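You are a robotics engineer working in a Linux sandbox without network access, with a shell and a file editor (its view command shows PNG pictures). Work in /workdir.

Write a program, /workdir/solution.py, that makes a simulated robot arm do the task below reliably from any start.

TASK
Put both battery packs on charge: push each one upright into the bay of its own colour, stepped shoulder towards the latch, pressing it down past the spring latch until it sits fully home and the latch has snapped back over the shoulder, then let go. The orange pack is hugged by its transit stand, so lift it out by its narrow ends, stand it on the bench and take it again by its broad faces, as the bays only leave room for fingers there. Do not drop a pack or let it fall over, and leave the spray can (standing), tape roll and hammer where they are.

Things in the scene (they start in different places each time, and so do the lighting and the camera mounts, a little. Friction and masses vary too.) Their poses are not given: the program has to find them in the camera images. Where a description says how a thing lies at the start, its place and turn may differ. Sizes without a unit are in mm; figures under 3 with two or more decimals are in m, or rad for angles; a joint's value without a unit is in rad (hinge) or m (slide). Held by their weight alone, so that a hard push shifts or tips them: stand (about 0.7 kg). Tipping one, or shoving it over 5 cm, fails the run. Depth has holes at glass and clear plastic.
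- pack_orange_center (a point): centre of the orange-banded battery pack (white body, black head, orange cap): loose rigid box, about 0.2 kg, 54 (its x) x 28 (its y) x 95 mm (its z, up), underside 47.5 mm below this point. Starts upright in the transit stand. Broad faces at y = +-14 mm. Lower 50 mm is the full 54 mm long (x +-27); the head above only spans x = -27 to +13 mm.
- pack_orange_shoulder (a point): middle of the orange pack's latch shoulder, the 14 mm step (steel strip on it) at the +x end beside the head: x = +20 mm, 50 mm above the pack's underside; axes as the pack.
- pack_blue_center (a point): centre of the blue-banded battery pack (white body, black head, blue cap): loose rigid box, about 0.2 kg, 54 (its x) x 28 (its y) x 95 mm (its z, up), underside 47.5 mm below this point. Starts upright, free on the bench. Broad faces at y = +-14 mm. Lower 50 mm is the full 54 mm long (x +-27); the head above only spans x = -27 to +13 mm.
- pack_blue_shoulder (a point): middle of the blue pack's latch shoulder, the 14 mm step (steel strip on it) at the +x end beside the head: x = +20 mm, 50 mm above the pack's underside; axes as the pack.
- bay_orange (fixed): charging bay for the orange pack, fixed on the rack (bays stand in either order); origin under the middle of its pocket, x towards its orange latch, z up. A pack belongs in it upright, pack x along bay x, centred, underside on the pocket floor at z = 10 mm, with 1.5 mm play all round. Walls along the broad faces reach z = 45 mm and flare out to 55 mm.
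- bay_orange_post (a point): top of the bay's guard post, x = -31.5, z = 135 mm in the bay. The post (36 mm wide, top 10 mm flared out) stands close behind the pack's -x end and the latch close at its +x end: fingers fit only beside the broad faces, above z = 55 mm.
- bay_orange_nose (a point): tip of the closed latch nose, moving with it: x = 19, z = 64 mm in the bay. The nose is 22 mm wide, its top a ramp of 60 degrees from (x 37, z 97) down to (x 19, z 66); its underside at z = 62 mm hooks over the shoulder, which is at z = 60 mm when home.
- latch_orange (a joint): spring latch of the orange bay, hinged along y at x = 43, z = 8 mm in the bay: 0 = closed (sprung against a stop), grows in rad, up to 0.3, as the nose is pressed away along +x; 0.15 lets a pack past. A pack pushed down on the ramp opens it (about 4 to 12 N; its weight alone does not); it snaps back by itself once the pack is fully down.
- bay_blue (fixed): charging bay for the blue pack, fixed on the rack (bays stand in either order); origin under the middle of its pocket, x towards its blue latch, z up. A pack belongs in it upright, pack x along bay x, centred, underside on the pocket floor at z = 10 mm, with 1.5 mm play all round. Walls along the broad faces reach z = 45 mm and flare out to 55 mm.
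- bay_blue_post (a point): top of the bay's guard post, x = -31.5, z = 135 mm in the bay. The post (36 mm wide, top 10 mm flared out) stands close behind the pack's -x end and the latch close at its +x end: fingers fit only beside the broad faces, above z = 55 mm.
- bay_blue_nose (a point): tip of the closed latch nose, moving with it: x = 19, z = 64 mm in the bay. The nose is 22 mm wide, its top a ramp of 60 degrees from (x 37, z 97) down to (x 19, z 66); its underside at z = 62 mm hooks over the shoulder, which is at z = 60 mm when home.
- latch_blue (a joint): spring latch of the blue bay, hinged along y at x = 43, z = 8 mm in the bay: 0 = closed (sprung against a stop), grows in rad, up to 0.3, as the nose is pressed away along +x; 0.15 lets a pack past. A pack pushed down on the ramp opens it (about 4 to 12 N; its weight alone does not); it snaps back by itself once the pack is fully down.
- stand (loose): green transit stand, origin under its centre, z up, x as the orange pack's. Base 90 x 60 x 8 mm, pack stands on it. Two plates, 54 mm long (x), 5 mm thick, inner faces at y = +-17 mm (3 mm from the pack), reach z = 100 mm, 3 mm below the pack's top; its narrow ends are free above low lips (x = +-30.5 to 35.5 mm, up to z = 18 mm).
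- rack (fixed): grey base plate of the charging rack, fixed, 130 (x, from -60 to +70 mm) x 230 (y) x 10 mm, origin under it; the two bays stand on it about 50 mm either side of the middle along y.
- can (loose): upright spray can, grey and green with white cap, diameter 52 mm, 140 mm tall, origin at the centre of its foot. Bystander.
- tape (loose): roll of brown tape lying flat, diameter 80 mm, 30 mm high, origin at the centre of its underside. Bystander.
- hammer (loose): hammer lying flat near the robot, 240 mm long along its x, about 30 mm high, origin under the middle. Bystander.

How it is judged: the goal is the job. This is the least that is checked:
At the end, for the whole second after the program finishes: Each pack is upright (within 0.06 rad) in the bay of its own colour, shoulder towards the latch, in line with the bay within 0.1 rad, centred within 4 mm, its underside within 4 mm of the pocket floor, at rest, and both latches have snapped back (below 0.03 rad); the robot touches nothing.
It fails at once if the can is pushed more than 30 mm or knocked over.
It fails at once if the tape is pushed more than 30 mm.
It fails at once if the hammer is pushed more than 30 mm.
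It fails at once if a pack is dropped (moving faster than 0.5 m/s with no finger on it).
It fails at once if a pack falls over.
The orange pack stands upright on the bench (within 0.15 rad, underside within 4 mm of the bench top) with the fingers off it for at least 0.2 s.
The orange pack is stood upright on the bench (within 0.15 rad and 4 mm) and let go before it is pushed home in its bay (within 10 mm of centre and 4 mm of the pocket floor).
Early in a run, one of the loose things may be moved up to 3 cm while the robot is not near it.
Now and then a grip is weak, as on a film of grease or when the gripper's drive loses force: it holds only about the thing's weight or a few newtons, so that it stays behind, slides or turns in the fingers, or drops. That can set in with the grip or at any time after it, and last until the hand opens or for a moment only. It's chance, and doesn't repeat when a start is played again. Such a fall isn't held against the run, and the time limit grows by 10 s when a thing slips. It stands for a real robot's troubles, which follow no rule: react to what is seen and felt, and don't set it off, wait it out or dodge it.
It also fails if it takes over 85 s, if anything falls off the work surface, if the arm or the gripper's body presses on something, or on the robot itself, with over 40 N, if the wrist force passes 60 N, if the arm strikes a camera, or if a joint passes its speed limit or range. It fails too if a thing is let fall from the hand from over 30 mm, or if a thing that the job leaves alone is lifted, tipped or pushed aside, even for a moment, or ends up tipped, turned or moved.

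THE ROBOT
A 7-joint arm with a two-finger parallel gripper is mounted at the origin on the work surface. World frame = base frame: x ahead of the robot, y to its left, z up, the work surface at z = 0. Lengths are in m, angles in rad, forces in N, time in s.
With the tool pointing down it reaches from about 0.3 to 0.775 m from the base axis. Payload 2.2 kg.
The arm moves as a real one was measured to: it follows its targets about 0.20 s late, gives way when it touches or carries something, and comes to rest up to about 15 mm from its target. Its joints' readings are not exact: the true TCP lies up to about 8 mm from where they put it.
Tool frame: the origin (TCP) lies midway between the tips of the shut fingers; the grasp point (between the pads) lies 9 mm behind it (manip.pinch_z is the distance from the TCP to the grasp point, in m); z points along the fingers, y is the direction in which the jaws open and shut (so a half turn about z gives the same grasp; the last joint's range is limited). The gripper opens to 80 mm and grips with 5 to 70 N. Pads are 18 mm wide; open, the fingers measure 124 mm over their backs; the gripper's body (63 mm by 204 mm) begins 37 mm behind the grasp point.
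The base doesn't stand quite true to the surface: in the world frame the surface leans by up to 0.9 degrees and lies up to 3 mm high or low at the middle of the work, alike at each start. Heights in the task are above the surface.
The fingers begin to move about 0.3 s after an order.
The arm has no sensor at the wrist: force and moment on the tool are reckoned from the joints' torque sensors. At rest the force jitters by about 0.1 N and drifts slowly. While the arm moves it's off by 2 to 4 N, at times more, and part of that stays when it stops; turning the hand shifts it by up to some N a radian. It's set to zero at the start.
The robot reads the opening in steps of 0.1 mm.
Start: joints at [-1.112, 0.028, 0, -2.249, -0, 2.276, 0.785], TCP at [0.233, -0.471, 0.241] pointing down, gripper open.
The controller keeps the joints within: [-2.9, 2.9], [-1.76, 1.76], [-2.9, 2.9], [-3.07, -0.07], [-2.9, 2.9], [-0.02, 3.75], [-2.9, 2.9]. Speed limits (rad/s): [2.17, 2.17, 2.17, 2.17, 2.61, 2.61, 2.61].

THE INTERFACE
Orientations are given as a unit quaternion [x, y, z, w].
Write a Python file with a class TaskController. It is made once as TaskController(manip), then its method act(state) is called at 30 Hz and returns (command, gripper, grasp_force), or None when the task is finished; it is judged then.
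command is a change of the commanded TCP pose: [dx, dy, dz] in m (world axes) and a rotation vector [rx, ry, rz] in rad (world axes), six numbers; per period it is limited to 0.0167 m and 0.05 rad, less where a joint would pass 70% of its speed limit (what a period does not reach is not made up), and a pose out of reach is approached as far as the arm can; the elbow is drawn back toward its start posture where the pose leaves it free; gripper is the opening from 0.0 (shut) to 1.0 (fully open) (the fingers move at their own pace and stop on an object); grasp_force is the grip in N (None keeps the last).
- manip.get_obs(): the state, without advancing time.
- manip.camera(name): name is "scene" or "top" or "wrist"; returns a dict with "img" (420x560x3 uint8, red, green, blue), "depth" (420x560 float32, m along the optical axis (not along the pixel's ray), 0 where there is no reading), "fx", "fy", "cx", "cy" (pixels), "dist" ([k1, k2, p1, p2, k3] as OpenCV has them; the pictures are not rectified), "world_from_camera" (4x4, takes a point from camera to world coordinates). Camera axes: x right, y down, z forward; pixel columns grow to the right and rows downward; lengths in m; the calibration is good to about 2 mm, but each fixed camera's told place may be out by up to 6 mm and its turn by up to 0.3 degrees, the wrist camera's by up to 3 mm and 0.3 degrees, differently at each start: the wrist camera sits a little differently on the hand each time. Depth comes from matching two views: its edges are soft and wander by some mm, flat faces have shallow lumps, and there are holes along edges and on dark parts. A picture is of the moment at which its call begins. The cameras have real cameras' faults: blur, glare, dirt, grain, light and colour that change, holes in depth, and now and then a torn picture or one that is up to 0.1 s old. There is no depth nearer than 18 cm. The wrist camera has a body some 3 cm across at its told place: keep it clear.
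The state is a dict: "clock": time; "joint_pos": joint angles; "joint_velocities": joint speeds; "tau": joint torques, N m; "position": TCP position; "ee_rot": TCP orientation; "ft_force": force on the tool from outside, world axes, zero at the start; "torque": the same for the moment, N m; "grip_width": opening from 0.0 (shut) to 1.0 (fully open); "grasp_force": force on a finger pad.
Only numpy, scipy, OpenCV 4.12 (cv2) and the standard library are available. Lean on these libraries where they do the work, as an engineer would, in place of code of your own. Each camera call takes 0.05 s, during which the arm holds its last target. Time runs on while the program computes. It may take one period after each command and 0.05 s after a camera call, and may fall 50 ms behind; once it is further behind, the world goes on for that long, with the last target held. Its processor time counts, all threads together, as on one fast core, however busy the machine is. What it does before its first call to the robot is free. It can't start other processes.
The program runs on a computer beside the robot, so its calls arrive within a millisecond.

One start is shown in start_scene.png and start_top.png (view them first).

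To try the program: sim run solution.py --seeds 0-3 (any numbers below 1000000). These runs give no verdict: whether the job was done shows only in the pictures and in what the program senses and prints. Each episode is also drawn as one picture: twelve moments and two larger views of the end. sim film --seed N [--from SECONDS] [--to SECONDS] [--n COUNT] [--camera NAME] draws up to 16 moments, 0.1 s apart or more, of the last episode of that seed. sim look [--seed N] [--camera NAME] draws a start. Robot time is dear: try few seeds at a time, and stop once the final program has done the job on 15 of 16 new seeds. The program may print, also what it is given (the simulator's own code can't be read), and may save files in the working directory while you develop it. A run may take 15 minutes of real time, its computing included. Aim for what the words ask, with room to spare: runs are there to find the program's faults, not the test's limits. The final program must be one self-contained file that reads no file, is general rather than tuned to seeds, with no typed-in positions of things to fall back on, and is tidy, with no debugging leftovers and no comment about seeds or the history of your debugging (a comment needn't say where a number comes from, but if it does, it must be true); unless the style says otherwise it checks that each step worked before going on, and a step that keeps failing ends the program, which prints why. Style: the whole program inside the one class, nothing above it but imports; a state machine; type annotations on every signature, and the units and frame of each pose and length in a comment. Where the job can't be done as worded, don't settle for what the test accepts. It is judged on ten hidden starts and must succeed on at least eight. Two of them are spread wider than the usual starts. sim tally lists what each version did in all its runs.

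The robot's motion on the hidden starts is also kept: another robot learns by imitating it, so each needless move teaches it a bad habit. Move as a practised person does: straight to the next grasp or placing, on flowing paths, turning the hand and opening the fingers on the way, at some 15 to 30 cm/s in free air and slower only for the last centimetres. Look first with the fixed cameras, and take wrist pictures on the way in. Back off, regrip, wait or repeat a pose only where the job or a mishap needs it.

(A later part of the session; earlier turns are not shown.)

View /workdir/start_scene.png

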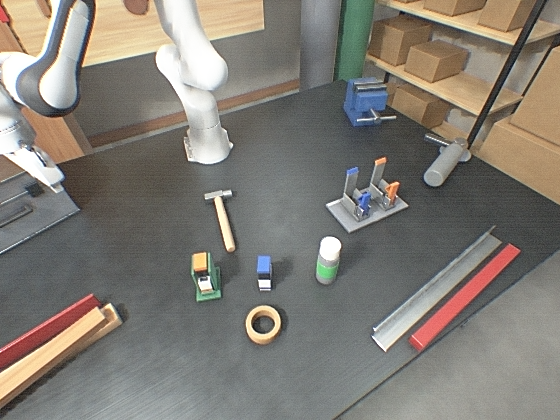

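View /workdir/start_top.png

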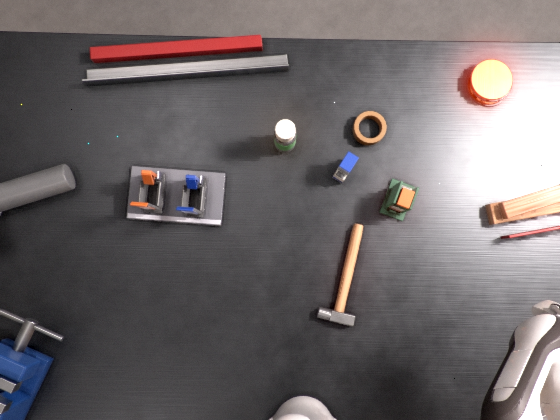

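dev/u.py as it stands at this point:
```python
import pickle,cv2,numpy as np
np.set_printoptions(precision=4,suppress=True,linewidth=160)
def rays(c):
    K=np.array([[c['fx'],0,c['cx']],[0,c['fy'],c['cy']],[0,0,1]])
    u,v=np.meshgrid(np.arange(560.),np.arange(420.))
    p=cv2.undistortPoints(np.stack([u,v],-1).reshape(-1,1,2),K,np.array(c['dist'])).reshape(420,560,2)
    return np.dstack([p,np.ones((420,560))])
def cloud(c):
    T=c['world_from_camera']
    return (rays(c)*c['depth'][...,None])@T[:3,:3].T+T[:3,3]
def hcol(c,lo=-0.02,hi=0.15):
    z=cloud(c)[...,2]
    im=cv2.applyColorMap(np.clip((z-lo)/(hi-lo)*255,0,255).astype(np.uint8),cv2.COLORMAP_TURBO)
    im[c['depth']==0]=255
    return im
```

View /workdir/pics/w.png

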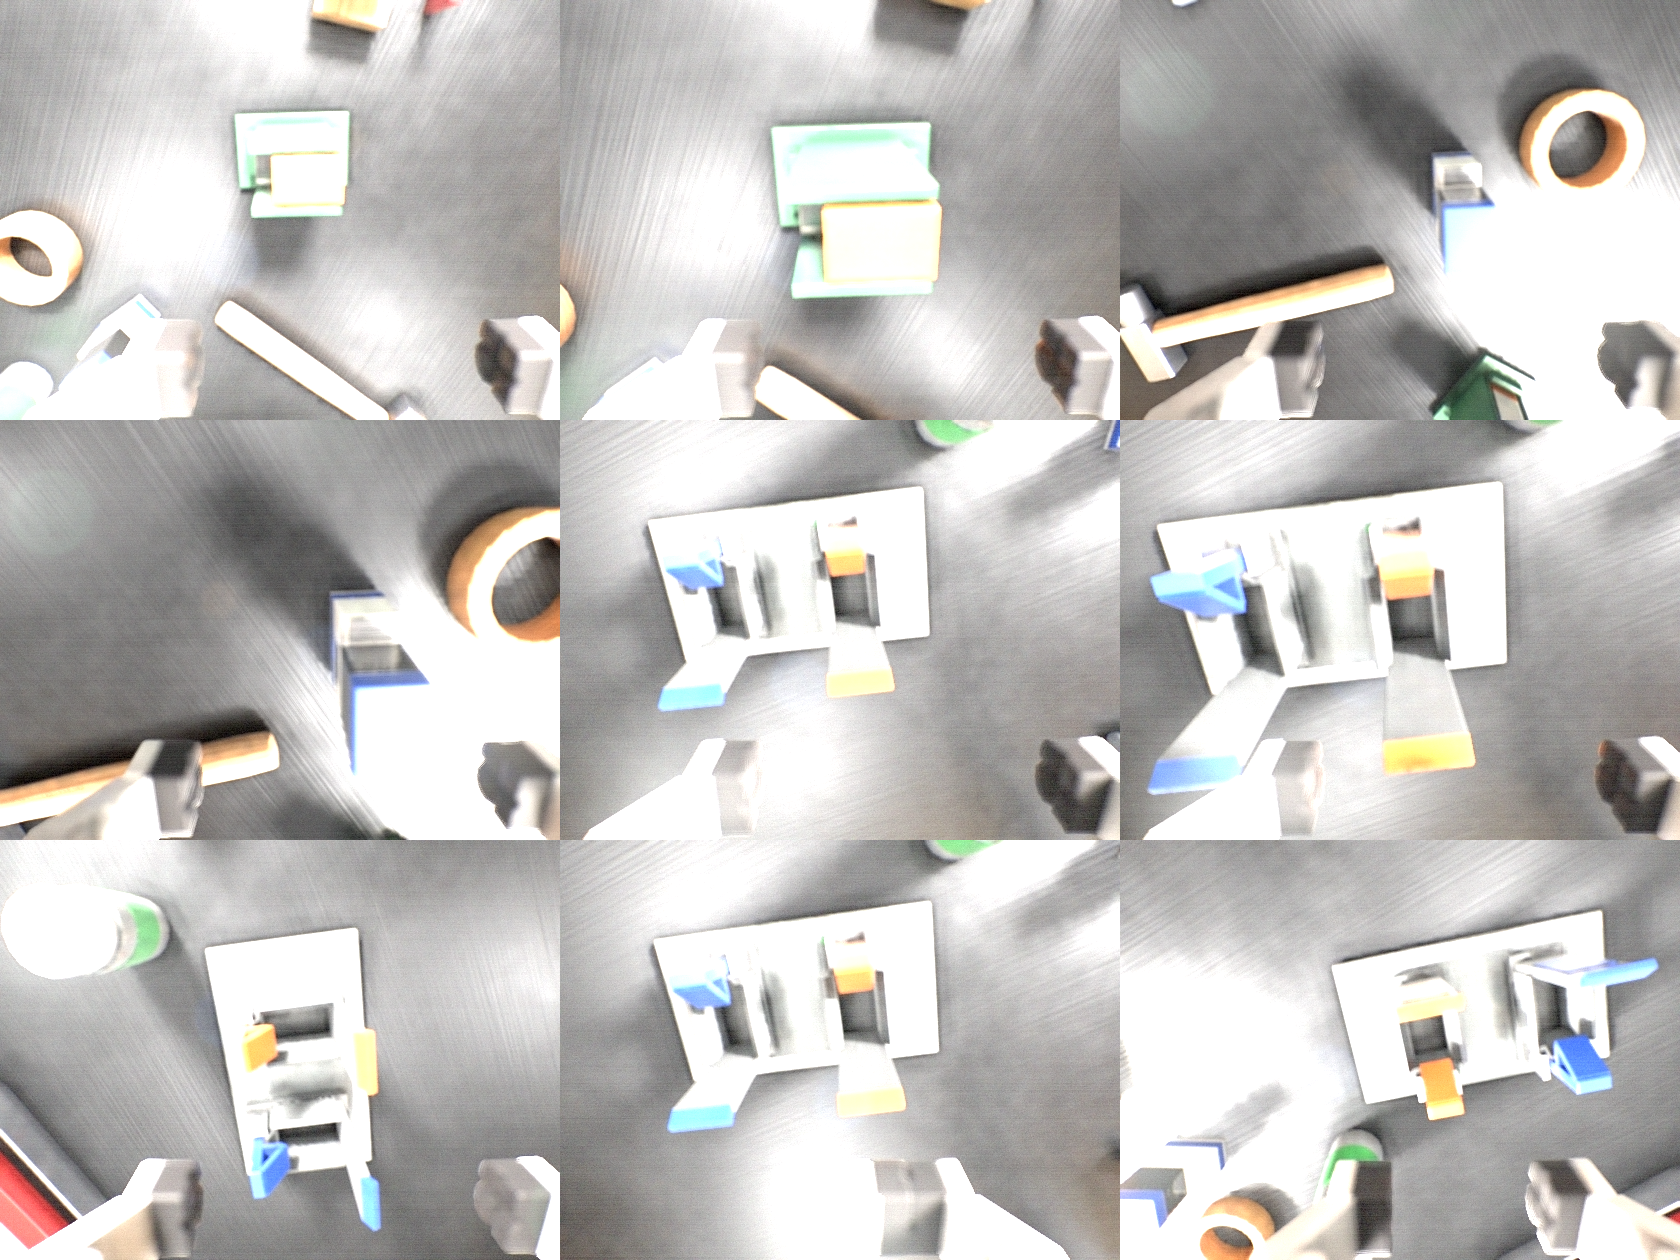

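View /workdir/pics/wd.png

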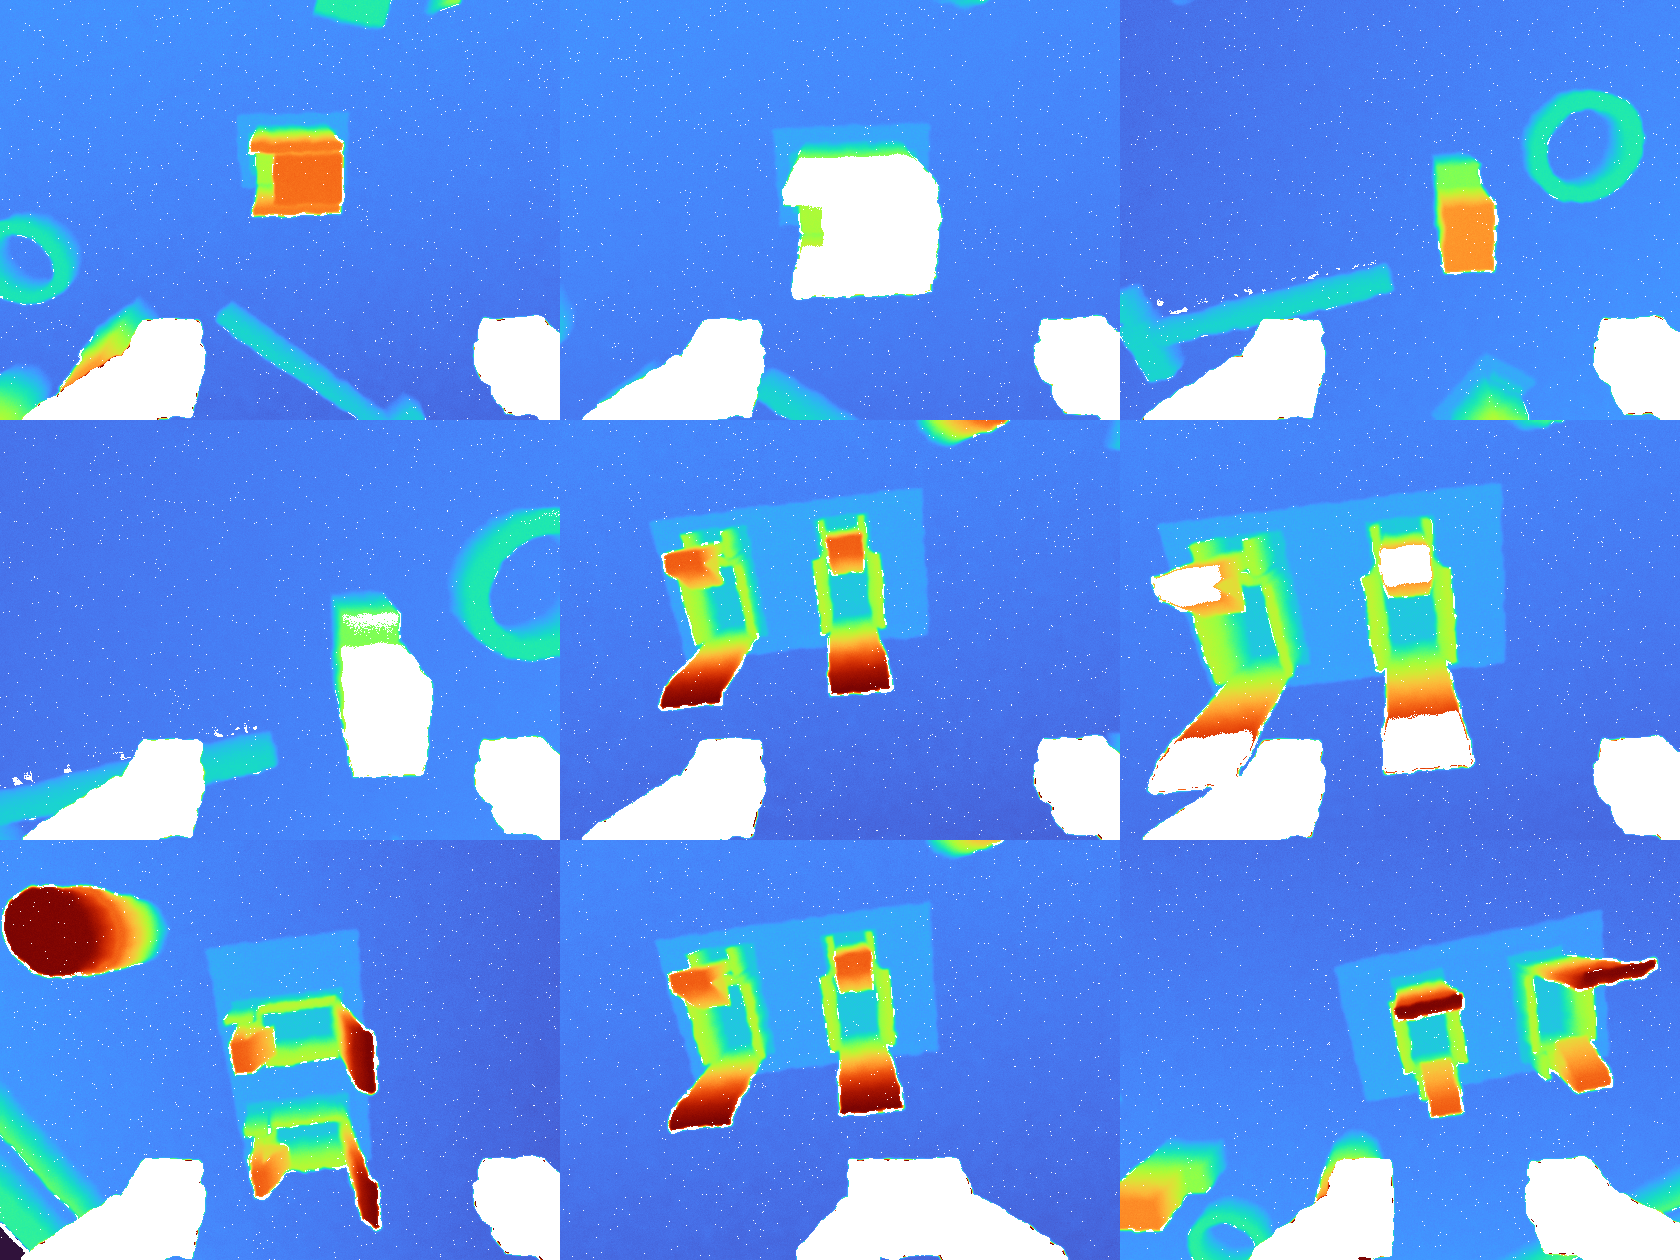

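```bash
cd /workdir; cat > dev/prof.py <<'E'
from u import *
log,pics=pickle.load(open('data/sysid.pkl','rb'))
def plane(P,ok):
    Q=P[ok][::7]; A=np.c_[Q[:,:2],np.ones(len(Q))]; m=np.abs(Q[:,2]-np.percentile(Q[:,2],30))<.008
    for t in(.005,.003,.002):
        c=np.linalg.lstsq(A[m],Q[m,2],rcond=None)[0]; m=np.abs(A@c-Q[:,2])<t
    return c,(A@c-Q[:,2])[m].std()
rows=[]
for i,(st,cs) in enumerate(pics):
    c=cs['wrist'];P=cloud(c);ok=c['depth']>0
    pl,sd=plane(P,ok); print(i,pl,sd,pl@np.r_[st['position'][:2],1])
    if i not in(4,6,8):continue
    Q=P[ok]; Q[:,2]-=Q[:,:2]@pl[:2]+pl[2]
    m=(np.abs(Q[:,2]-.01)<.0015)&(np.hypot(*(Q[:,:2]-[.6,.16]).T)<.135)
    g=np.zeros((400,400),np.uint8); ij=((Q[m,:2]-[.4,0])*1e3).astype(int); g[ij[:,1],ij[:,0]]=1
    g=cv2.morphologyEx(cv2.morphologyEx(g,cv2.MORPH_CLOSE,np.ones((3,3))),cv2.MORPH_OPEN,np.ones((5,5)))
    r=cv2.minAreaRect(cv2.findNonZero(g)); print(r, np.median(Q[m,2]))
    a=np.radians(r[2]-90); Rm=np.array([[np.cos(a),-np.sin(a)],[np.sin(a),np.cos(a)]])
    L=np.c_[(Q[:,:2]-np.array(r[0])/1e3-[.4,0])@Rm,Q[:,2]]*1e3
    col=cv2.applyColorMap(np.clip(L[:,2]/150*255,0,255).astype(np.uint8),cv2.COLORMAP_TURBO)[:,0]
    def plot(a,b,m,x0,y0,W,H,s=4):
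        im=np.full((H*s,W*s,3),255,np.uint8)
        for k in range(-200,200,10):
            cv2.line(im,((k-x0)*s,0),((k-x0)*s,H*s),(150,)*3 if k%50==0 else (225,)*3);cv2.line(im,(0,(H-k+y0)*s),(W*s,(H-k+y0)*s),(150,)*3 if k%50==0 else (225,)*3)
        u=((a-x0)*s).astype(int);v=((H-b+y0)*s).astype(int);k=m&(u>=0)&(u<W*s-1)&(v>=0)&(v<H*s-1)
        for du in(0,1):
            for dv in (0,1): im[v[k]+dv,u[k]+du]=col[k]
        return im
    near=(np.abs(L[:,0])<70)&(np.abs(L[:,1])<110)
    yb=np.median(L[near&(L[:,2]>90)&(L[:,1]<20)&(L[:,0]>0),1]);print(yb)
    rows.append(np.hstack([plot(L[:,1],L[:,0],near&(L[:,2]>5),-70,-75,180,150),plot(L[:,0],L[:,2],near&(np.abs(L[:,1]-yb)<8),-60,0,120,150),plot(L[:,1],L[:,2],near&(np.abs(L[:,0]+8)<12),-60,0,160,150)]))
cv2.imwrite('pics/p.png',np.vstack(rows))
E
python3 dev/prof.py
```

View /workdir/pics/p.png

```text
0 [ 0.0127 -0.018  -0.004 ] 0.0007377992862700332 0.008302746642083372
1 [ 0.0136 -0.0167 -0.004 ] 0.0006627369481551125 0.008355076653790204
2 [ 0.0111 -0.0157 -0.0011] 0.0007108956832792985 0.007185204335340336
3 [ 0.0114 -0.0144 -0.0012] 0.0006582223676785085 0.007136005919973539
4 [ 0.0182 -0.0034 -0.0038] 0.0007424658136208961 0.00621125336735308
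((197.1278839111328, 167.23854064941406), (229.80223083496094, 130.14805603027344), 74.33184051513672) 0.010068493847711584
-45.74207552098128
5 [ 0.0179 -0.0021 -0.0038] 0.0007007485785549032 0.006254666961893946
6 [ 0.0232 -0.0084 -0.0063] 0.0007562074572051693 0.006003989483875034
((198.81130981445312, 165.33961486816406), (221.1505126953125, 130.2178192138672), 74.05460357666016) 0.010065826308859327
-42.65306925278183
7 [ 0.018  -0.0036 -0.0037] 0.000740781179111893 0.006146481683091625
8 [ 0.02   -0.0132 -0.0038] 0.0007416236284036075 0.0060386625656108
((202.97787475585938, 166.47361755371094), (229.7766876220703, 130.37742614746094), 74.45840454101562) 0.010134179044563504
-44.789689104179004
```

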